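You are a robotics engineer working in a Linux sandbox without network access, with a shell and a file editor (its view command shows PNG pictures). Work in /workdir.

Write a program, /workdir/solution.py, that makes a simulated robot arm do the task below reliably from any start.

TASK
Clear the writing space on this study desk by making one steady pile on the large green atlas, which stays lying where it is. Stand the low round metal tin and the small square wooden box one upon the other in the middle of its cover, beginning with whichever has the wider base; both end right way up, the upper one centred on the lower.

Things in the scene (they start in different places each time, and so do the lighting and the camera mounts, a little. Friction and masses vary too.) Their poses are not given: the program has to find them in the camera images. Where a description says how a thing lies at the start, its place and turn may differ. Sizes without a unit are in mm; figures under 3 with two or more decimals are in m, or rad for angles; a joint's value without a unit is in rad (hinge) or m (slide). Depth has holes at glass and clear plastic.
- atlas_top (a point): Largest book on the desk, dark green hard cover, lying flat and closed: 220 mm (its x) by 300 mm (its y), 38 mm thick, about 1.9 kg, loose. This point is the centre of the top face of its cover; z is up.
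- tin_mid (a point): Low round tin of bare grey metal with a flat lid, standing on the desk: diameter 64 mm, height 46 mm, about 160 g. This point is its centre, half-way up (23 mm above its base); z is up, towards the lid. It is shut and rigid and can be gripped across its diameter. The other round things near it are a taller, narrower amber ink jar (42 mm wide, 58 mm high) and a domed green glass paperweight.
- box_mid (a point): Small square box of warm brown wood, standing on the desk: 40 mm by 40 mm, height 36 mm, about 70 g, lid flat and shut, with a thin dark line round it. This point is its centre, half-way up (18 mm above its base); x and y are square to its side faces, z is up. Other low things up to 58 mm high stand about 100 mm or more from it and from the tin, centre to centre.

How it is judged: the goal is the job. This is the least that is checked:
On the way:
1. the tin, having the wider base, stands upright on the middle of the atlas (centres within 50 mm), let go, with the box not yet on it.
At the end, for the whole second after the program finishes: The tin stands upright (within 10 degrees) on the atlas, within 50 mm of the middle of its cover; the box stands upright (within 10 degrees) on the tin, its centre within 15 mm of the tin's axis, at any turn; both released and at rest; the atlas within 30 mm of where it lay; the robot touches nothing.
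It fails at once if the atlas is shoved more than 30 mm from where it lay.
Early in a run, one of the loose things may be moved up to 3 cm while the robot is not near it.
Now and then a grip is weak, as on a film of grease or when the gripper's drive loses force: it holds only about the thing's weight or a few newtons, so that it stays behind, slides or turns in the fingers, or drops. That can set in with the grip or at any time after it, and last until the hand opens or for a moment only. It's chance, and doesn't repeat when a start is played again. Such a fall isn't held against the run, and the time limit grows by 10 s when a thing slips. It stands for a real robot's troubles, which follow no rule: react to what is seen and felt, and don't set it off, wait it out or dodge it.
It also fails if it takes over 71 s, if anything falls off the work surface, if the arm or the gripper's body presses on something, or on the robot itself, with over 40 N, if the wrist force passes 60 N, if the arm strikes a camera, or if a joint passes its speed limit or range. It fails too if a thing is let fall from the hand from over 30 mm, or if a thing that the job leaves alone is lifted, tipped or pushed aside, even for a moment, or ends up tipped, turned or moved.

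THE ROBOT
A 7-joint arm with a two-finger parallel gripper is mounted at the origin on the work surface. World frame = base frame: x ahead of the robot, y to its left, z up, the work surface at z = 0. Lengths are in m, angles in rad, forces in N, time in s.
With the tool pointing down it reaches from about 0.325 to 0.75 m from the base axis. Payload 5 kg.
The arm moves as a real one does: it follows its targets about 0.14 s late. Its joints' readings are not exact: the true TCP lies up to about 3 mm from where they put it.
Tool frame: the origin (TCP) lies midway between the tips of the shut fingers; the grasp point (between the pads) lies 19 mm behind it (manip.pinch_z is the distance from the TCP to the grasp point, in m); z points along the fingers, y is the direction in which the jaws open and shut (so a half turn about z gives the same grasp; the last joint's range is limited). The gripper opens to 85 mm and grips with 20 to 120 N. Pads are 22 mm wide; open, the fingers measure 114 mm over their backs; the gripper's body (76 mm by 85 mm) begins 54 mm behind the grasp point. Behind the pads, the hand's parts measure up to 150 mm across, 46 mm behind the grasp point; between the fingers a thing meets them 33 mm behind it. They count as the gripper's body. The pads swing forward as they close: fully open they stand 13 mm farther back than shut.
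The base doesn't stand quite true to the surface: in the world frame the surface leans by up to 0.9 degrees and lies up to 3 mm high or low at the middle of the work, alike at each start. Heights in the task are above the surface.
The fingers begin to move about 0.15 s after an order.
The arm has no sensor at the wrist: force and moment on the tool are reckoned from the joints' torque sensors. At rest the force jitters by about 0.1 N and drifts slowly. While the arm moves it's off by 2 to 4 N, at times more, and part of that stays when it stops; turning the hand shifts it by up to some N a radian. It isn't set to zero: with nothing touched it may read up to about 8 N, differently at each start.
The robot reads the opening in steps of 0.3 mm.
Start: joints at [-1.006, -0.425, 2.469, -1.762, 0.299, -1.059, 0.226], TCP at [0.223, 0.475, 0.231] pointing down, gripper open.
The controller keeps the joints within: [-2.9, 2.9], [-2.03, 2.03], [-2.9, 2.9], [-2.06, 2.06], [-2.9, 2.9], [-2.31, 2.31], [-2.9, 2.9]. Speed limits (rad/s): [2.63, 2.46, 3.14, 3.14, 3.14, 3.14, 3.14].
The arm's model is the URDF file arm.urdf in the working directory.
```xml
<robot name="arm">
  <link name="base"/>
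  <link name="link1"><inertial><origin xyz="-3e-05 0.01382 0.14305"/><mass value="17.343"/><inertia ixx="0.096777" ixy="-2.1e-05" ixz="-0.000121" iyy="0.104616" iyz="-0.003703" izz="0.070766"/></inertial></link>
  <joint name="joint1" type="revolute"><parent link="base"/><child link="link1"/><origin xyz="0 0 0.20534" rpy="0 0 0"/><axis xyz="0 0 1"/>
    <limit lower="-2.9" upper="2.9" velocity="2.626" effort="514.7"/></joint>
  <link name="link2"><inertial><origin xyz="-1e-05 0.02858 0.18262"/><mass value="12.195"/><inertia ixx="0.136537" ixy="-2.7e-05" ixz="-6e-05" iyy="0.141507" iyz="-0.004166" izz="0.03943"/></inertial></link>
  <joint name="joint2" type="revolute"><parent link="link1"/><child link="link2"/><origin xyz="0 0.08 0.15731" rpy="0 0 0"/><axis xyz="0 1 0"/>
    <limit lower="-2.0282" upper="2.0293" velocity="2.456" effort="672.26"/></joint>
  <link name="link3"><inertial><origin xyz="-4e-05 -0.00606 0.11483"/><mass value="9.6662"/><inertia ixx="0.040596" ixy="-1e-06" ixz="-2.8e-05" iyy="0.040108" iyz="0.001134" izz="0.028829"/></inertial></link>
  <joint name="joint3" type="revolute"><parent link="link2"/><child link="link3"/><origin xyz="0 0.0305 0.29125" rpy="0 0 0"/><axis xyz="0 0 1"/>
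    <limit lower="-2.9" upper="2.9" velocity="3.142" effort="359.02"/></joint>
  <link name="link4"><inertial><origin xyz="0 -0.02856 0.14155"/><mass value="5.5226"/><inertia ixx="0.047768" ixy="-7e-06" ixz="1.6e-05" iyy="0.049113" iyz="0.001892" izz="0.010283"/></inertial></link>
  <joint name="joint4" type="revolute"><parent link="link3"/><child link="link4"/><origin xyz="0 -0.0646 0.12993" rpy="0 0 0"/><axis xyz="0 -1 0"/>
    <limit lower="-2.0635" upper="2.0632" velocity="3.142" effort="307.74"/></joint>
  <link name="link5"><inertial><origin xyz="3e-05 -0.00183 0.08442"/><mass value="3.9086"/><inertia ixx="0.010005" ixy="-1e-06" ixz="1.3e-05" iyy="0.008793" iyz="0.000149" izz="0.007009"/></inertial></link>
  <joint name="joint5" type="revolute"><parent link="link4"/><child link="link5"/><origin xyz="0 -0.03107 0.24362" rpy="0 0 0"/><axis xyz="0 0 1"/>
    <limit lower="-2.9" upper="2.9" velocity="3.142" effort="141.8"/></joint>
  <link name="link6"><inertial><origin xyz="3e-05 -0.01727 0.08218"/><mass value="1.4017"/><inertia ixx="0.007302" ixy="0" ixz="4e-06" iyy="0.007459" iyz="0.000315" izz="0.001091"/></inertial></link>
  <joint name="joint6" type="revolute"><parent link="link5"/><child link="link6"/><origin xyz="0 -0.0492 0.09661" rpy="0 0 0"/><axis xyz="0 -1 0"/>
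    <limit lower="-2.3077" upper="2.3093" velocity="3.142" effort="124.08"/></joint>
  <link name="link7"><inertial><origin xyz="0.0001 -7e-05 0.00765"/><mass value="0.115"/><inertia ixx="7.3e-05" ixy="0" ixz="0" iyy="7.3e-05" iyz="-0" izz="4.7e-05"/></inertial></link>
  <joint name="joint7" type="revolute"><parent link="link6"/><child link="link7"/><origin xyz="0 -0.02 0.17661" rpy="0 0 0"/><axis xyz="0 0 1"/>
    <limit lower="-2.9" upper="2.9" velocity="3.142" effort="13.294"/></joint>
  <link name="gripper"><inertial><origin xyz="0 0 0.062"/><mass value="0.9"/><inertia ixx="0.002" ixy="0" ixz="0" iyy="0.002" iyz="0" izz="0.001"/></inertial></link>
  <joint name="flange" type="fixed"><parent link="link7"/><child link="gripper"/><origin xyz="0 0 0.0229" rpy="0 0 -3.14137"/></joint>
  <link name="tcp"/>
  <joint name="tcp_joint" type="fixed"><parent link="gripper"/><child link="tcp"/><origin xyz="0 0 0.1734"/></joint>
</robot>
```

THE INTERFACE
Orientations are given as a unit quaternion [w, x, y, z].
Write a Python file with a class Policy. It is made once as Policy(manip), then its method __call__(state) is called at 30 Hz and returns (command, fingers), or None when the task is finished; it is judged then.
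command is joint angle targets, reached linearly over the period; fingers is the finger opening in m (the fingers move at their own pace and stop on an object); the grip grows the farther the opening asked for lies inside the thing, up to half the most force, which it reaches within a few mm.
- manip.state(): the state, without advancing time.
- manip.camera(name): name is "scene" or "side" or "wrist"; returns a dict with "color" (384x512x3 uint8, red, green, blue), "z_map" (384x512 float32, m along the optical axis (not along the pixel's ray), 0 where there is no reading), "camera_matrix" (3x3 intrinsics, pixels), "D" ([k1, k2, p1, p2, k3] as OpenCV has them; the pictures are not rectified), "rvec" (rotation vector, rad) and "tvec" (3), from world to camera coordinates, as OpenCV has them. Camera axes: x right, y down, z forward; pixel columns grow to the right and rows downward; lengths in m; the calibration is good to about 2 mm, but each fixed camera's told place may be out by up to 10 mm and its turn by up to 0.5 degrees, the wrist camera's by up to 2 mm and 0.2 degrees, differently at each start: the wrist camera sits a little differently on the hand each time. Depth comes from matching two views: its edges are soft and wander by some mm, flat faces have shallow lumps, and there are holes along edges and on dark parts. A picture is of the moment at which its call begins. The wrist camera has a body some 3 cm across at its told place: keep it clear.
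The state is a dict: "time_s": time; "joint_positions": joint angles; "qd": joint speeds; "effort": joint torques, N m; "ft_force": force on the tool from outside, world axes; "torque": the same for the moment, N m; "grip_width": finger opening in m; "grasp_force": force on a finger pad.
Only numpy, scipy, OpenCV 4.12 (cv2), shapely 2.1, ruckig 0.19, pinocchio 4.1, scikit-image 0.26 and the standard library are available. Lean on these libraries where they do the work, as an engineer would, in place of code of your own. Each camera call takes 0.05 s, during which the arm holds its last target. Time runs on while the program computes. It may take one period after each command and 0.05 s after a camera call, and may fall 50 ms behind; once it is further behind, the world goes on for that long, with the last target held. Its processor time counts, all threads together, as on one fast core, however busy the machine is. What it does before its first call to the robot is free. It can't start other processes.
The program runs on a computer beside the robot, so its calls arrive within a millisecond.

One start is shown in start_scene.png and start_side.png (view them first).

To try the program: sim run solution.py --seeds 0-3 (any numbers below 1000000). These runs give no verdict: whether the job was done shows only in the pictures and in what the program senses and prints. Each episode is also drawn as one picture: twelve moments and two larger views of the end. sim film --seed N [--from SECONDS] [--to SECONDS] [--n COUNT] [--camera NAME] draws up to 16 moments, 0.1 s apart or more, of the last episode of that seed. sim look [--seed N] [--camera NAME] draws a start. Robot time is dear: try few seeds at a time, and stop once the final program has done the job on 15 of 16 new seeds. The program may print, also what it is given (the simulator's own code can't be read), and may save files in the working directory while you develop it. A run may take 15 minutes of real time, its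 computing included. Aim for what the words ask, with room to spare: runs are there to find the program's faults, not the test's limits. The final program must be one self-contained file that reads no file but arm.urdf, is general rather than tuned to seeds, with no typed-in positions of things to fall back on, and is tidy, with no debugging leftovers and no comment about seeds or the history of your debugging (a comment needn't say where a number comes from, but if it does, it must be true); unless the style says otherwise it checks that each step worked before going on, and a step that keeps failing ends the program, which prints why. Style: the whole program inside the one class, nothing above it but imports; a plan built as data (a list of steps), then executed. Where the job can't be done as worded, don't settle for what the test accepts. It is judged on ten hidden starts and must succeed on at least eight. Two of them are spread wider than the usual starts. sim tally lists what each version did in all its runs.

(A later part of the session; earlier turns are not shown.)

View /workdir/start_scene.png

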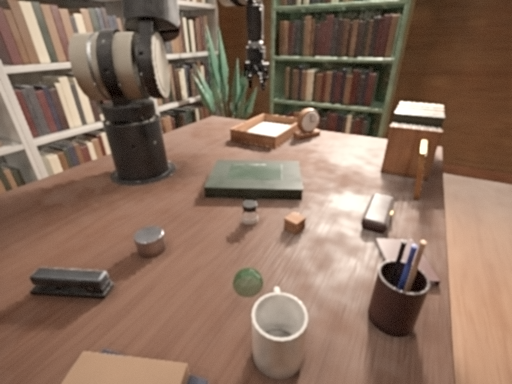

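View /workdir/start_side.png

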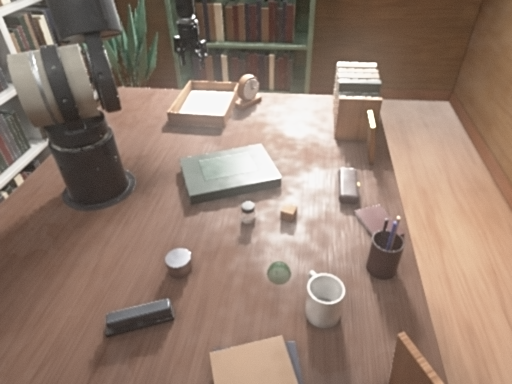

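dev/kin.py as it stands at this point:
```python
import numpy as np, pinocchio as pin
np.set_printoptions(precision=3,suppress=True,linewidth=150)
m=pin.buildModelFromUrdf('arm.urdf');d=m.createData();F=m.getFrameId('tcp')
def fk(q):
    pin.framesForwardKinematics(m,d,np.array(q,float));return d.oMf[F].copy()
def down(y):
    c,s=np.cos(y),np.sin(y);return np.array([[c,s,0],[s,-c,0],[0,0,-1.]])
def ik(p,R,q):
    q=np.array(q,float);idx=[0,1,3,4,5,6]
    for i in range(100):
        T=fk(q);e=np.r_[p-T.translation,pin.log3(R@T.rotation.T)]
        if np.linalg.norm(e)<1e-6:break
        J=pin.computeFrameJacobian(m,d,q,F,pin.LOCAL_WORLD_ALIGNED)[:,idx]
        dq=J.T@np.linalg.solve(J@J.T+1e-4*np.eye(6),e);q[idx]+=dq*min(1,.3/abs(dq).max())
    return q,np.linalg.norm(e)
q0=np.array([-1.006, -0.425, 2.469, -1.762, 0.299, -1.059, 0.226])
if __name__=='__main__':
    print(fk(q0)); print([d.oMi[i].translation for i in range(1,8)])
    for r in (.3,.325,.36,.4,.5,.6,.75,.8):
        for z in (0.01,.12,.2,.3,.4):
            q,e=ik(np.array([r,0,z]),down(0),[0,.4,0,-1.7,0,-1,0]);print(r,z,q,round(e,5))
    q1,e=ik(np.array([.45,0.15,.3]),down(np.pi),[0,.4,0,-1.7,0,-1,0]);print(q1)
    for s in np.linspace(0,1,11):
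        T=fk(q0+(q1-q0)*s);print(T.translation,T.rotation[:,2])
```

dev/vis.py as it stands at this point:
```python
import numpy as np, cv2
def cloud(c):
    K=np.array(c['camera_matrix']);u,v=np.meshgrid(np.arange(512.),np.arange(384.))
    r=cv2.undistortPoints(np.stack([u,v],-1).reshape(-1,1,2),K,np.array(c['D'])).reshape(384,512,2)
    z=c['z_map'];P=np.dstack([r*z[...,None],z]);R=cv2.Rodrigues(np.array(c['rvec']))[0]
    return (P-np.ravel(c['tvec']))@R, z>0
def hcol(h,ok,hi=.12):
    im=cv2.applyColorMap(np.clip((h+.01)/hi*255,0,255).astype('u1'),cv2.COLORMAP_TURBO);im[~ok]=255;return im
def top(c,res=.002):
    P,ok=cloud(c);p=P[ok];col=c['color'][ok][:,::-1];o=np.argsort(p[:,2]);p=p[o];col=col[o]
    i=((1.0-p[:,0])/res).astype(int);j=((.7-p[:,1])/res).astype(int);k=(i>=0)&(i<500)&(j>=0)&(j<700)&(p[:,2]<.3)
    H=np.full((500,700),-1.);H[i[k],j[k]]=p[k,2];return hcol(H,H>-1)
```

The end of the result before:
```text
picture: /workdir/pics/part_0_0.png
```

```bash
cd /workdir; rm -f dev/log/*; (cat solution.py dev/wrap.py; cat <<'E'
    def _rescue(s, route):
        s.commands = iter(()); yield s.q, s.fingers
E
) > dev/run.py; sim run dev/run.py --seeds 0; cat dev/log/0.txt
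cat > dev/trace.py <<'E'
import sys,pickle;sys.path.insert(0,'dev');from kin import *
sh,log,mp=pickle.load(open(f'dev/log/{sys.argv[1]}.pkl','rb'));a,b=map(float,sys.argv[2:4]);k=int(sys.argv[4]) if len(sys.argv)>4 else 1
for st,r in log[::k]:
    if a<=st['time_s']<=b and r:
        p=fk(st['joint_positions']).translation*1e3;c=fk(r[0]).translation*1e3
        print('%.2f'%st['time_s'],p.round(1),(c-p).round(1),st['ft_force'].round(1),'w %.1f/%.0f F %.1f qd %.3f'%(st['grip_width']*1e3,r[1]*1e3,st['grasp_force'],abs(st['qd']).max()))
E
python3 dev/trace.py 0 6 16 2
```

```text
seed 0: ran (28.8 s)
  peaks (forces smoothed over 0.04 s; joint_speed as a share of its limit): {'wrist_N': 53.91, 'joint_speed': 0.5}
  printed:
    17.7 s: the tin stands on the atlas, 0.9 mm off centre.
    log 0
seed 0 drawn, picture: /workdir/pics/film_7_0.png
1 run
2.60 look {'atlas': [516.6, 102.9, 39.3, 303.6, 223.0], 'tin': [371.8, -247.2, 42.6, 67.4, 61.9], 'box': [562.0, -206.6, 32.9, 42.2, 35.4]}
4.32 look {'tin': [383.1, -234.8, 44.8, 61.7, 60.9], 'box': [563.3, -205.9, 35.8, 41.7, 42.5]}
5.67 look {'tin': [381.6, -235.0, 45.0, 62.4, 65.9]}
7.62 lower [ 0.3816 -0.235   0.004  -0.5521  0.    ] 0.06 False z 0.0040
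8.42 hand x 0.3 z -17.5 tilt 0.005 w 63.1 F 57
9.47 hand x 0.2 z -17.3 tilt 0.002 w 62.9 F 66
10.38 hand x 0.3 z -17.3 tilt 0.002 w 62.9 F 66
10.90 hand x 0.3 z -17.3 tilt 0.004 w 62.9 F 66
11.42 hand x -0.4 z -18.8 tilt -0.000 w 62.9 F 66
11.93 hand x 0.0 z -17.3 tilt 0.004 w 62.9 F 66
12.45 hand x 0.1 z -17.2 tilt 0.004 w 62.9 F 66
12.83 look {}
12.83 hand x 0.5 z -17.4 tilt 0.002 w 62.9 F 66
13.23 hand x 0.1 z -17.3 tilt 0.005 w 62.9 F 66
13.92 lower [0.5164 0.1029 0.051  0.1966 0.    ] 0.06 False z 0.0510
14.92 lower [0.5164 0.1029 0.0403 0.1966 0.    ] 0.012 True z 0.0460
17.72 look {'atlas': [516.8, 102.3, 39.3, 303.3, 224.1], 'tin': [516.4, 103.1, 85.4, 59.3, 60.8], 'box': [561.3, -205.9, 33.4, 39.0, 37.3]}
19.30 look {'box': [562.4, -206.3, 34.9, 39.3, 40.1]}
20.65 look {'box': [561.8, -206.8, 35.5, 41.4, 43.2]}
22.63 lower [ 0.5618 -0.2068  0.0045 -0.1451  0.    ] 0.06 False z 0.0045
23.27 hand x 0.2 z -12.5 tilt 0.002 w 39.3 F 60
24.32 hand x 0.3 z -12.7 tilt -0.002 w 39.6 F 24
25.23 hand x 0.2 z -12.8 tilt -0.003 w 39.6 F 24
25.75 hand x 0.1 z -12.6 tilt 0.005 w 39.6 F 24
26.27 hand x 0.2 z -12.7 tilt 0.004 w 39.6 F 24
26.78 hand x -28.1 z -31.5 tilt 0.846 w 39.6 F 24
6.05 [ 383.8 -234.5   70.1] [ -2.   -0.5 -10.6] [ 5.4 -4.9 -2.7] w 85.1/85 F 0.0 qd 0.120
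6.12 [ 383.5 -234.5   66.2] [-1.9 -0.6 -8.7] [ 5.8 -4.3 -3.7] w 85.1/85 F 0.0 qd 0.138
6.18 [ 382.4 -234.5   61.7] [-0.8 -0.5 -4.7] [ 6.4 -4.5 -3.5] w 85.1/85 F 0.0 qd 0.146
6.25 [ 381.  -234.4   57.8] [ 0.6 -0.6 -0.8] [ 6.4 -5.2 -4. ] w 85.1/85 F 0.0 qd 0.111
6.32 [ 380.  -234.3   55.4] [ 1.6 -0.8  1.6] [ 6.4 -4.7 -3.9] w 85.1/85 F 0.0 qd 0.047
6.38 [ 380.1 -234.3   54.9] [ 1.5 -0.8  2.1] [ 6.7 -4.6 -3.6] w 85.1/85 F 0.0 qd 0.010
6.45 [ 380.7 -234.5   55.6] [ 0.9 -0.6  1. ] [ 6.3 -4.5 -3.8] w 85.1/85 F 0.0 qd 0.034
6.52 [ 381.5 -234.8   56.7] [ 0.1 -0.3 -1.5] [ 6.  -4.6 -3.8] w 85.1/85 F 0.0 qd 0.037
6.58 [ 382.3 -235.    57.4] [-0.7 -0.  -5. ] [ 5.7 -4.4 -3.8] w 85.1/85 F 0.0 qd 0.022
6.65 [ 383.1 -235.2   57.2] [-1.4  0.1 -8.5] [ 5.6 -4.4 -3.5] w 85.1/85 F 0.0 qd 0.050
6.72 [ 383.6 -235.2   55.6] [ -2.    0.2 -10.9] [ 5.7 -3.9 -3.2] w 85.1/85 F 0.0 qd 0.084
6.78 [ 383.5 -235.1   52.4] [ -1.9   0.1 -11.6] [ 5.  -4.4 -2.8] w 85.1/85 F 0.0 qd 0.129
6.85 [ 382.8 -235.    47.8] [ -1.2  -0.1 -11.1] [ 5.3 -3.9 -3.5] w 85.1/85 F 0.0 qd 0.160
6.92 [ 381.8 -234.8   42.8] [ -0.2  -0.2 -10. ] [ 5.  -3.5 -2.3] w 85.1/85 F 0.0 qd 0.167
6.98 [ 381.  -234.8   37.8] [ 0.6 -0.3 -9.1] [ 4.4 -4.  -2.7] w 85.1/85 F 0.0 qd 0.154
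7.05 [ 380.6 -234.8   33.4] [ 1.  -0.3 -8.7] [ 4.5 -4.9 -3.1] w 85.1/85 F 0.0 qd 0.135
7.12 [ 380.6 -234.8   29.6] [ 1.  -0.2 -8.8] [ 4.4 -3.9 -2.5] w 85.1/85 F 0.0 qd 0.119
7.18 [ 380.9 -234.9   26. ] [ 0.7 -0.2 -9.3] [ 4.9 -3.9 -2.2] w 85.1/85 F 0.0 qd 0.112
7.25 [ 381.1 -234.9   22.5] [ 0.5 -0.2 -9.8] [ 5.6 -4.1 -3.4] w 85.1/85 F 0.0 qd 0.115
7.32 [ 381.1 -234.8   18.8] [ 0.5 -0.2 -9.8] [ 5.7 -4.9 -2.9] w 85.1/85 F 0.0 qd 0.126
7.38 [ 381.2 -234.8   14.9] [ 0.5 -0.3 -8.9] [ 5.9 -5.2 -2.8] w 85.1/85 F 0.0 qd 0.133
7.45 [ 381.2 -234.8   11. ] [ 0.4 -0.2 -6.5] [ 6.3 -6.1 -3.8] w 85.1/85 F 0.0 qd 0.132
7.52 [ 381.  -234.8    7.4] [ 0.7 -0.2 -3.4] [ 7.1 -5.1 -3.2] w 85.1/85 F 0.0 qd 0.112
7.58 [ 380.4 -234.8    4.7] [ 1.2 -0.3 -0.7] [ 7.3 -4.7 -3.5] w 85.1/85 F 0.0 qd 0.073
7.65 [ 380.2 -234.7    3.3] [ 1.4 -0.3  0.7] [ 7.5 -4.5 -3.5] w 85.1/85 F 0.0 qd 0.026
7.72 [ 380.5 -234.8    3.1] [ 1.1 -0.2  0.8] [ 7.6 -4.2 -3.5] w 85.1/85 F 0.0 qd 0.010
7.78 [ 381.1 -235.     3.6] [ 0.5 -0.1  0.3] [ 7.6 -3.8 -4. ] w 85.1/85 F 0.0 qd 0.021
7.85 [ 381.7 -235.1    4.2] [-0.1  0.1 -0.3] [ 7.6 -4.1 -3.8] w 85.1/85 F 0.0 qd 0.020
7.92 [ 382.1 -235.2    4.7] [-0.5  0.2 -0.7] [ 7.7 -3.9 -3.9] w 85.1/50 F 0.0 qd 0.011
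7.98 [ 382.3 -235.3    4.8] [-0.6  0.2 -0.9] [ 7.5 -4.2 -4. ] w 85.1/50 F 0.0 qd 0.001
8.05 [ 382.3 -235.2    4.8] [-0.6  0.2 -0.8] [ 7.5 -4.1 -4.1] w 85.1/50 F 0.0 qd 0.002
8.12 [ 382.2 -235.2    4.7] [-0.6  0.2 -0.8] [ 7.5 -4.1 -4. ] w 79.4/50 F 0.0 qd 0.005
8.18 [ 382.1 -235.2    4.6] [-0.5  0.2 -0.6] [ 7.6 -4.2 -3.9] w 70.5/50 F 0.0 qd 0.008
8.25 [ 382.  -235.3    4.6] [-0.4  0.2 -0.6] [ 1.1  4.2 49.7] w 63.1/50 F 52.6 qd 0.009
8.32 [ 382.1 -235.6    4.7] [-0.5  0.5 -0.7] [ 4.8  2.  30.7] w 63.1/50 F 56.9 qd 0.004
8.38 [ 382.1 -235.6    4.7] [-0.5  0.5 -0.7] [ 4.9  1.9 30.7] w 63.1/50 F 57.0 qd 0.001
8.50 [ 382.1 -235.6    4.7] [-0.5  0.5 -0.6] [ 5.   1.9 30.7] w 63.1/50 F 57.0 qd 0.001
8.57 [ 382.1 -235.6    4.7] [-0.5  0.5  0.1] [ 5.   1.9 30.7] w 63.1/50 F 57.0 qd 0.001
8.63 [ 382.1 -235.6    4.7] [-0.5  0.5  2. ] [ 4.7  1.7 29.4] w 63.1/50 F 57.2 qd 0.002
8.70 [ 382.2 -235.6    4.8] [-0.6  0.6  4.8] [ 4.5 -3.3  6.7] w 62.9/50 F 62.8 qd 0.025
8.77 [ 382.1 -235.8    5.5] [-0.5  0.7  7.8] [ 7.5 -4.4 -6.4] w 62.9/50 F 65.9 qd 0.058
8.83 [ 381.4 -235.7    7.3] [0.2 0.7 9.9] [ 7.2 -4.3 -6.4] w 62.9/50 F 65.8 qd 0.089
8.90 [ 380.8 -235.7   10.4] [ 0.8  0.6 10.1] [ 6.8 -4.4 -6.8] w 62.9/50 F 65.8 qd 0.127
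8.97 [ 381.  -235.8   14.5] [0.6 0.8 8.1] [ 5.9 -5.5 -6.3] w 62.9/50 F 65.8 qd 0.154
9.03 [ 381.9 -236.    19. ] [-0.3  0.9  4.7] [ 5.2 -6.3 -6.1] w 62.9/50 F 65.8 qd 0.147
9.10 [ 382.9 -236.    22.8] [-1.3  1.   1.1] [ 4.7 -6.2 -6.3] w 62.9/50 F 65.8 qd 0.106
9.17 [ 383.6 -235.9   25.1] [-2.   0.9 -1.1] [ 5.1 -5.8 -5.8] w 62.9/50 F 65.8 qd 0.049
9.23 [ 383.5 -235.7   25.7] [-1.9  0.7 -1.7] [ 4.9 -6.1 -5.6] w 62.9/50 F 65.8 qd 0.015
9.30 [ 382.8 -235.4   25.1] [-1.2  0.4 -1.2] [ 5.4 -6.1 -5. ] w 62.9/50 F 65.8 qd 0.029
9.37 [ 381.9 -235.1   24.2] [-0.3  0.1 -0.2] [ 6.2 -5.6 -5.2] w 62.9/50 F 65.8 qd 0.032
9.43 [ 381.2 -234.9   23.4] [ 0.4 -0.1  0.6] [ 5.4 -5.9 -5.2] w 62.9/50 F 65.8 qd 0.021
9.55 [ 380.9 -234.8   23. ] [ 0.7 -0.2  1.2] [ 6.  -6.1 -5.2] w 62.9/50 F 65.8 qd 0.002
9.62 [ 380.9 -234.9   23.1] [ 0.7 -0.2  2.1] [ 5.9 -6.2 -5.2] w 62.9/50 F 65.8 qd 0.005
9.68 [ 381.  -234.9   23.4] [ 0.6 -0.1  3.5] [ 5.8 -6.5 -5.4] w 62.9/50 F 65.8 qd 0.015
9.75 [ 381.  -234.9   24.1] [ 0.6 -0.1  4.2] [ 5.8 -6.7 -5.8] w 62.9/50 F 65.8 qd 0.033
9.82 [ 380.9 -234.9   25.4] [ 0.7 -0.1  3.4] [ 6.  -6.6 -5.6] w 62.9/50 F 65.8 qd 0.053
9.88 [ 381.3 -235.    27.1] [ 0.3 -0.   1.7] [ 5.5 -6.8 -5.4] w 62.9/50 F 65.8 qd 0.060
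9.95 [ 382.  -235.1   28.7] [-0.4  0.6  0.1] [ 5.5 -7.  -4.5] w 62.9/50 F 65.8 qd 0.043
10.02 [ 382.5 -235.1   29.6] [-0.9  2.5 -0.8] [ 4.8 -7.5 -4.8] w 62.9/50 F 65.8 qd 0.018
10.08 [ 382.5 -234.7   29.7] [-1.1  5.8 -0.8] [ 5.  -7.1 -4.9] w 62.9/50 F 65.8 qd 0.029
10.15 [ 382.2 -233.3   29.4] [-0.9  9.8 -0.5] [ 6.  -7.1 -4.1] w 62.9/50 F 65.8 qd 0.105
10.22 [ 381.4 -230.6   29.1] [-0.1 14.3 -0.2] [ 5.8 -8.3 -4.8] w 62.9/50 F 65.8 qd 0.175
10.28 [ 380.5 -226.3   28.9] [ 0.8 19.   0.1] [ 6.1 -8.9 -4.8] w 62.9/50 F 65.8 qd 0.276
10.35 [ 380.3 -220.1   28.9] [ 1.4 23.6  0.2] [ 5.5 -8.4 -4.2] w 62.9/50 F 65.8 qd 0.372
10.47 [ 380.6 -205.    29. ] [ 1.7 20.9  0.3] [ 6.3 -4.5 -5.6] w 62.9/50 F 65.8 qd 0.448
10.53 [ 381.3 -196.9   29. ] [ 2.2 25.9  0.3] [ 4.9 -5.8 -5.5] w 62.9/50 F 65.8 qd 0.389
10.60 [ 382.  -187.9   28.9] [ 2.9 30.2  0.4] [ 5.8 -6.  -4.7] w 62.9/50 F 65.8 qd 0.456
10.67 [ 382.4 -177.4   29.1] [ 4.3 32.9  0.2] [ 6.7 -6.7 -4.4] w 62.9/50 F 65.8 qd 0.562
10.73 [ 383.4 -165.3   29.4] [ 5.5 33.9 -0. ] [ 5.1 -5.8 -4.2] w 62.9/50 F 65.8 qd 0.620
10.80 [ 385.2 -151.9   29.4] [ 6.3 33.6  0.6] [ 5.3 -5.2 -4.3] w 62.9/50 F 65.8 qd 0.623
10.87 [ 387.5 -138.2   29.2] [ 6.9 32.2  4.9] [ 4.5 -4.4 -3.8] w 62.9/50 F 65.8 qd 0.593
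10.98 [ 391.2 -115.6   30.2] [ 5.8 19.8 12. ] [ 6.2 -4.  -6.9] w 62.9/50 F 65.8 qd 0.473
11.05 [ 393.  -105.5   32. ] [ 6.6 18.8 19.6] [ 6.4 -4.  -7.2] w 62.9/50 F 65.8 qd 0.333
11.12 [393.8 -98.1  36.2] [ 8.9 21.2 24. ] [ 4.5 -5.4 -8.5] w 62.9/50 F 65.9 qd 0.302
11.18 [395.2 -91.1  43.5] [11.5 25.9 21.6] [ 4.7 -5.3 -8.4] w 62.9/50 F 65.9 qd 0.368
11.25 [398.1 -82.6  52.5] [13.2 29.8 13.7] [ 3.3 -5.4 -7. ] w 62.9/50 F 65.8 qd 0.369
11.32 [403.3 -71.9  60.9] [13.1 31.4  5.6] [ 4.2 -5.4 -6.3] w 62.9/50 F 65.8 qd 0.371
11.38 [409.7 -59.4  66.4] [12.2 31.   0.4] [ 4.  -3.4 -4.4] w 62.9/50 F 65.8 qd 0.360
11.50 [418.5 -37.2  68.6] [ 9.3 20.8 -1.3] [ 5.5 -2.8 -5.8] w 62.9/50 F 65.8 qd 0.257
11.57 [421.3 -27.6  67.4] [12.7 23.   0.1] [ 5.6 -2.1 -6.2] w 62.9/50 F 65.8 qd 0.254
11.63 [424.3 -20.7  66.3] [16.3 27.7  1.3] [ 4.3 -3.7 -4.7] w 62.9/50 F 65.8 qd 0.347
11.70 [429.  -12.2  65.6] [18.6 30.5  2.1] [ 5.6 -3.9 -5.3] w 62.9/50 F 65.9 qd 0.395
11.77 [434.9  -1.2  65.1] [20.  30.7  2.7] [ 5.3 -3.8 -5.6] w 62.9/50 F 65.9 qd 0.442
11.83 [441.7  10.7  65.1] [20.9 29.7  2.8] [ 6.  -3.1 -6.5] w 62.9/50 F 65.9 qd 0.479
11.90 [449.   22.5  65.5] [21.5 28.6  2.5] [ 7.4 -3.2 -6.1] w 62.9/50 F 65.8 qd 0.511
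12.02 [462.2  42.4  66.1] [16.6 19.1  2. ] [ 6.1 -3.8 -6.5] w 62.9/50 F 65.8 qd 0.450
12.08 [467.7  51.   66. ] [19.3 20.3  2. ] [ 5.2 -2.  -5.7] w 62.9/50 F 65.9 qd 0.385
12.15 [473.4  57.1  66.3] [21.2 22.9  1.8] [ 5.6 -3.5 -5.8] w 62.9/50 F 65.9 qd 0.506
12.22 [480.9  65.5  66.4] [20.3 21.6  1.6] [ 4.5 -2.5 -6.1] w 62.9/50 F 65.9 qd 0.536
12.28 [488.7  75.4  66.4] [17.9 17.5  1.6] [ 3.5 -1.  -5.3] w 62.9/50 F 65.9 qd 0.535
12.35 [495.7  83.9  66.4] [15.2 13.4  1.7] [ 3.6  0.2 -4. ] w 62.9/50 F 65.9 qd 0.472
12.42 [501.7  90.3  66.3] [12.3 10.   1.8] [ 3.  -1.1 -5.4] w 62.9/50 F 65.9 qd 0.381
12.53 [509.8  97.6  66.6] [6.  4.5 1.5] [ 6.  -0.2 -5.3] w 62.9/50 F 65.9 qd 0.149
12.60 [512.4  98.8  66.7] [4.1 4.  1.4] [ 5.8 -0.5 -5.1] w 62.9/50 F 65.9 qd 0.097
12.67 [513.9  99.4  66.8] [2.7 3.5 1.3] [ 5.4 -0.9 -5.6] w 62.9/50 F 65.9 qd 0.082
12.73 [515.  100.5  66.9] [1.6 2.4 1.2] [ 5.4 -0.7 -5.3] w 62.9/50 F 65.9 qd 0.046
12.80 [515.5 101.7  67. ] [1.1 1.2 1. ] [ 6.2 -0.  -5.5] w 62.9/50 F 65.9 qd 0.016
12.97 [516.  102.9  67.6] [0.5 0.  0.5] [ 6.2 -1.1 -5.1] w 62.9/50 F 65.9 qd 0.008
13.03 [516.2 103.   67.9] [-0.1 -0.2  0.2] [ 6.4 -1.1 -5.2] w 62.9/50 F 65.9 qd 0.008
13.10 [516.4 103.1  68.1] [-0.2 -0.3 -0. ] [ 6.5 -0.9 -5.2] w 62.9/50 F 65.9 qd 0.007
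13.17 [516.5 103.2  68.3] [-0.3 -0.4 -0.2] [ 6.3 -0.9 -5.1] w 62.9/50 F 65.9 qd 0.006
13.23 [516.5 103.3  68.4] [-0.4 -0.5 -0.4] [ 6.4 -1.  -5.2] w 62.9/50 F 65.9 qd 0.004
13.35 [516.3 103.2  68.4] [-0.2 -0.4 -0.7] [ 6.  -1.1 -5. ] w 62.9/50 F 65.9 qd 0.007
13.42 [516.2 103.1  68.3] [ 0.  -0.3 -2.1] [ 5.8 -0.8 -5. ] w 62.9/50 F 65.9 qd 0.006
13.48 [516.3 103.   68.2] [-0.1 -0.2 -4.7] [ 5.5 -0.7 -4.9] w 62.9/50 F 65.9 qd 0.027
13.55 [516.8 103.   67.7] [-0.5 -0.2 -7.6] [ 5.6 -0.4 -4.7] w 62.9/50 F 65.8 qd 0.057
13.62 [517.1 103.1  66. ] [-0.8 -0.3 -9.6] [ 5.9 -1.  -4.2] w 62.9/50 F 65.8 qd 0.087
13.68 [517.2 103.1  63.1] [-0.8 -0.2 -9.6] [ 5.9 -1.4 -4. ] w 62.9/50 F 65.9 qd 0.106
13.75 [516.8 103.   59.1] [-0.4 -0.1 -7.4] [ 7.3 -1.1 -4.6] w 62.9/50 F 65.9 qd 0.112
13.82 [516.1 102.8  54.8] [ 0.3  0.1 -3.8] [ 6.6 -1.1 -4.6] w 62.9/50 F 65.9 qd 0.105
13.88 [515.4 102.6  51.4] [ 1.1  0.3 -0.4] [ 6.   0.2 -4. ] w 62.9/50 F 65.9 qd 0.073
13.95 [515.  102.5  49.5] [1.5 0.4 1.5] [ 4.8 -0.2 -4.2] w 62.9/50 F 65.9 qd 0.027
14.02 [515.2 102.5  49.3] [1.3 0.3 1.7] [ 5.1 -0.  -4. ] w 62.9/50 F 65.9 qd 0.011
14.08 [515.7 102.7  49.9] [0.8 0.2 1.1] [ 4.7  0.  -4.3] w 62.9/50 F 65.9 qd 0.025
14.15 [516.3 102.9  50.8] [ 0.2 -0.   0.2] [ 4.6  0.2 -4.6] w 62.9/50 F 65.9 qd 0.026
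14.22 [516.7 103.   51.5] [-0.3 -0.1 -0.5] [ 4.4 -0.2 -4.5] w 62.9/50 F 65.9 qd 0.014
14.28 [516.9 103.1  51.8] [-0.5 -0.2 -0.9] [ 4.2 -0.1 -4.6] w 62.9/50 F 65.9 qd 0.002
14.35 [516.9 103.1  51.8] [-0.5 -0.2 -1.2] [ 4.2 -0.2 -4.6] w 62.9/50 F 65.9 qd 0.002
14.42 [516.9 103.1  51.7] [-0.5 -0.2 -1.7] [ 4.3 -0.2 -4.5] w 62.9/50 F 65.9 qd 0.006
14.48 [517.  103.1  51.5] [-0.5 -0.2 -2.1] [ 4.3 -0.4 -4.4] w 62.9/50 F 65.9 qd 0.011
14.55 [516.9 103.1  50.9] [-0.4 -0.2 -2.4] [ 4.  -0.5 -4.3] w 62.9/50 F 65.9 qd 0.018
14.62 [516.8 103.   50.1] [-0.3 -0.1 -2.4] [ 4.3 -0.7 -4.4] w 62.9/50 F 65.9 qd 0.026
14.68 [516.6 103.   49.1] [-0.1 -0.1 -2.2] [ 4.5 -0.2 -4.8] w 62.9/50 F 65.9 qd 0.026
14.75 [516.5 102.9  48.1] [ 0. -0. -2.] [ 4.5 -0.5 -4.8] w 62.9/50 F 65.9 qd 0.027
14.82 [516.4 102.9  47.1] [ 0.1 -0.  -1.8] [ 4.7 -0.6 -4.6] w 62.9/50 F 65.9 qd 0.025
14.88 [516.3 102.9  46.3] [ 0.1 -0.  -1.8] [ 5.  -0.8 -4.3] w 62.9/50 F 65.9 qd 0.025
14.95 [516.2 102.8  45.9] [0.  0.  0.1] [-6.1  1.7 52.8] w 62.9/50 F 71.3 qd 0.006
15.02 [516.3 102.8  45.9] [0.  0.  0.1] [-6.1  2.5 47.4] w 62.9/85 F 71.6 qd 0.003
15.08 [516.3 102.8  46. ] [-0.  0. -0.] [-1.6 -0.  17.1] w 62.9/85 F 68.4 qd 0.004
15.15 [516.3 102.8  46.1] [-0.   0.  -0.1] [-1.1 -0.3 13.8] w 62.9/85 F 68.0 qd 0.002
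15.22 [516.4 102.8  46. ] [-0.1 -0.  -0. ] [ 4.9 -0.9 -1.9] w 68.6/85 F 0.0 qd 0.003
15.28 [516.3 102.8  46. ] [-0.1 -0.   0. ] [ 5.  -0.9 -2.2] w 77.8/85 F 0.0 qd 0.002
15.35 [516.3 102.8  46. ] [-0.1 -0.   0. ] [ 4.9 -0.9 -2. ] w 84.6/85 F 0.0 qd 0.001
15.42 [516.3 102.8  46. ] [-0.1 -0.   0. ] [ 4.8 -0.9 -2.2] w 85.1/85 F 0.0 qd 0.001
15.48 [516.3 102.8  46. ] [-0.1 -0.   0. ] [ 4.9 -0.9 -2.1] w 85.1/85 F 0.0 qd 0.002
15.55 [516.3 102.8  46. ] [-0.1  0.   0.3] [ 4.9 -1.  -2.2] w 85.1/85 F 0.0 qd 0.001
15.62 [516.3 102.8  46. ] [-0.   0.   2.1] [ 5.  -1.  -2.1] w 85.1/85 F 0.0 qd 0.001
15.68 [516.3 102.8  46. ] [-0.   0.   6.8] [ 5.1 -0.9 -2.2] w 85.1/85 F 0.0 qd 0.003
15.75 [515.6 102.6  46.4] [ 0.7  0.2 13.9] [ 5.5 -0.8 -2.8] w 85.1/85 F 0.0 qd 0.089
15.82 [514.2 102.2  48.6] [ 2.1  0.7 22.2] [ 4.7 -0.7 -4.6] w 85.1/85 F 0.0 qd 0.167
15.88 [513.7 102.   54.1] [ 2.6  0.8 29.5] [ 3.9 -0.1 -4.7] w 85.1/85 F 0.0 qd 0.253
15.95 [514.  102.1  63.2] [ 2.2  0.7 33.6] [ 4.3  0.5 -5. ] w 85.1/85 F 0.0 qd 0.340
```

```bash
cd /workdir; python3 dev/trace.py 0 22.6 24.4 2; cat > dev/hand.py <<'E'
import sys,pickle;sys.path.insert(0,'dev');from kin import *;from vis import *
sh,log,mp=pickle.load(open(f'dev/log/{sys.argv[1]}.pkl','rb'));ts=list(map(float,sys.argv[2:]));cols=[]
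for t in ts:
    n,st,c,h=min([s for s in sh if s[0]=='wrist'],key=lambda s:abs(s[1]['time_s']-t))
    T=fk(st['joint_positions']);P,ok=cloud(c);L=(P-T.translation)@T.rotation
    R=cv2.Rodrigues(np.array(c['rvec']))[0];print(t,T.rotation.T@(-R.T@c['tvec']-T.translation)*1e3)
    im=np.full((384,512,3),255,'u1')
    for x,y,z in L[ok&(abs(L[...,1])<.008)]:cv2.circle(im,(int(256+x*3000),int(220+z*3000)),0,(0,0,0))
    cv2.drawMarker(im,(256,220),(0,0,255))
    cols.append(np.vstack([c['color'][...,::-1],hcol(-L[...,2]+.03,ok,.1),im]))
cv2.imwrite('m.png',np.hstack(cols))
E
python3 dev/hand.py 0 9.47 11.42 26.27 26.78
```

View /workdir/m.png

```text
22.63 [ 561.1 -206.7    4.7] [ 0.7 -0.1 -0.1] [ 6.1 -2.4 -3. ] w 64.0/64 F 0.0 qd 0.036
22.70 [ 561.1 -206.6    3.8] [ 0.8 -0.2  0.7] [ 6.2 -2.6 -3.3] w 64.0/64 F 0.0 qd 0.013
22.77 [ 561.3 -206.7    3.9] [ 0.5 -0.1  0.6] [ 6.1 -2.5 -3.1] w 64.0/26 F 0.0 qd 0.008
22.83 [ 561.6 -206.8    4.3] [ 0.2 -0.   0.2] [ 6.1 -2.1 -3.1] w 64.0/26 F 0.0 qd 0.011
22.90 [ 561.9 -206.9    4.7] [-0.1  0.1 -0.2] [ 6.1 -1.9 -3.2] w 64.0/26 F 0.0 qd 0.010
22.97 [ 562.1 -206.9    5. ] [-0.2  0.1 -0.5] [ 6.1 -2.5 -3.4] w 58.3/26 F 0.0 qd 0.004
23.03 [ 562.1 -206.9    5.1] [-0.3  0.1 -0.5] [ 6.  -2.5 -3.2] w 48.5/26 F 0.0 qd 0.001
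23.10 [ 562.2 -207.     5.2] [-0.4  0.2 -0.7] [-2.5  3.6 37.6] w 39.3/26 F 54.7 qd 0.027
23.17 [ 562.3 -207.     5.4] [-0.5  0.2 -0.8] [ 5.  -3.   0.2] w 39.3/26 F 59.7 qd 0.005
23.23 [ 562.3 -207.     5.4] [-0.5  0.2 -0.9] [ 5.8 -2.3 -3.7] w 39.3/26 F 60.2 qd 0.000
23.35 [ 562.3 -207.     5.4] [-0.5  0.2 -0.8] [ 5.9 -2.3 -4. ] w 39.3/26 F 50.9 qd 0.002
23.42 [ 562.3 -207.     5.4] [-0.5  0.2 -0. ] [ 5.7 -2.3 -4.2] w 39.6/26 F 25.6 qd 0.001
23.48 [ 562.3 -207.     5.4] [-0.5  0.2  1.8] [ 5.8 -2.3 -4.2] w 39.6/26 F 24.1 qd 0.001
23.55 [ 562.4 -207.     5.5] [-0.5  0.2  4.7] [ 5.9 -2.4 -4.3] w 39.6/26 F 24.0 qd 0.005
23.62 [ 561.9 -206.9    6.1] [-0.1  0.1  7.8] [ 5.8 -3.  -5.2] w 39.6/26 F 24.0 qd 0.063
23.68 [ 561.1 -206.7    7.9] [ 0.7 -0.2  9.9] [ 5.1 -3.  -4.6] w 39.6/26 F 24.0 qd 0.083
23.75 [ 560.8 -206.6   10.9] [ 1.1 -0.3 10.1] [ 5.4 -3.3 -5.6] w 39.6/26 F 24.0 qd 0.093
23.82 [ 560.9 -206.6   15. ] [ 0.9 -0.2  8.2] [ 5.6 -3.3 -5.6] w 39.6/26 F 24.0 qd 0.109
23.88 [ 561.8 -206.8   19.6] [-0.   0.   4.7] [ 5.6 -3.3 -5.5] w 39.6/26 F 24.0 qd 0.104
23.95 [ 562.7 -207.1   23.4] [-0.9  0.3  1.1] [ 5.5 -2.5 -5.9] w 39.6/26 F 24.0 qd 0.074
24.02 [ 563.1 -207.2   25.6] [-1.3  0.4 -1.1] [ 5.7 -2.9 -6.3] w 39.6/26 F 24.0 qd 0.033
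24.08 [ 563.  -207.2   26.2] [-1.2  0.4 -1.7] [ 6.1 -3.1 -6.8] w 39.6/26 F 24.0 qd 0.013
24.15 [ 562.5 -207.    25.7] [-0.7  0.2 -1.2] [ 6.4 -2.9 -6.2] w 39.6/26 F 24.0 qd 0.018
24.22 [ 562.  -206.9   24.8] [-0.1  0.1 -0.3] [ 6.8 -3.2 -5.7] w 39.6/26 F 24.0 qd 0.022
24.28 [ 561.5 -206.8   24. ] [ 0.3 -0.1  0.5] [ 7.1 -3.4 -5.5] w 39.6/26 F 24.0 qd 0.016
24.40 [ 561.2 -206.7   23.6] [ 0.6 -0.1  1. ] [ 7.1 -3.9 -4.9] w 39.6/26 F 24.0 qd 0.001
9.47 [  83.291  -11.279 -142.215]
11.42 [  83.289  -11.279 -142.215]
26.27 [  83.29   -11.278 -142.214]
26.78 [  83.288  -11.276 -142.214]
```

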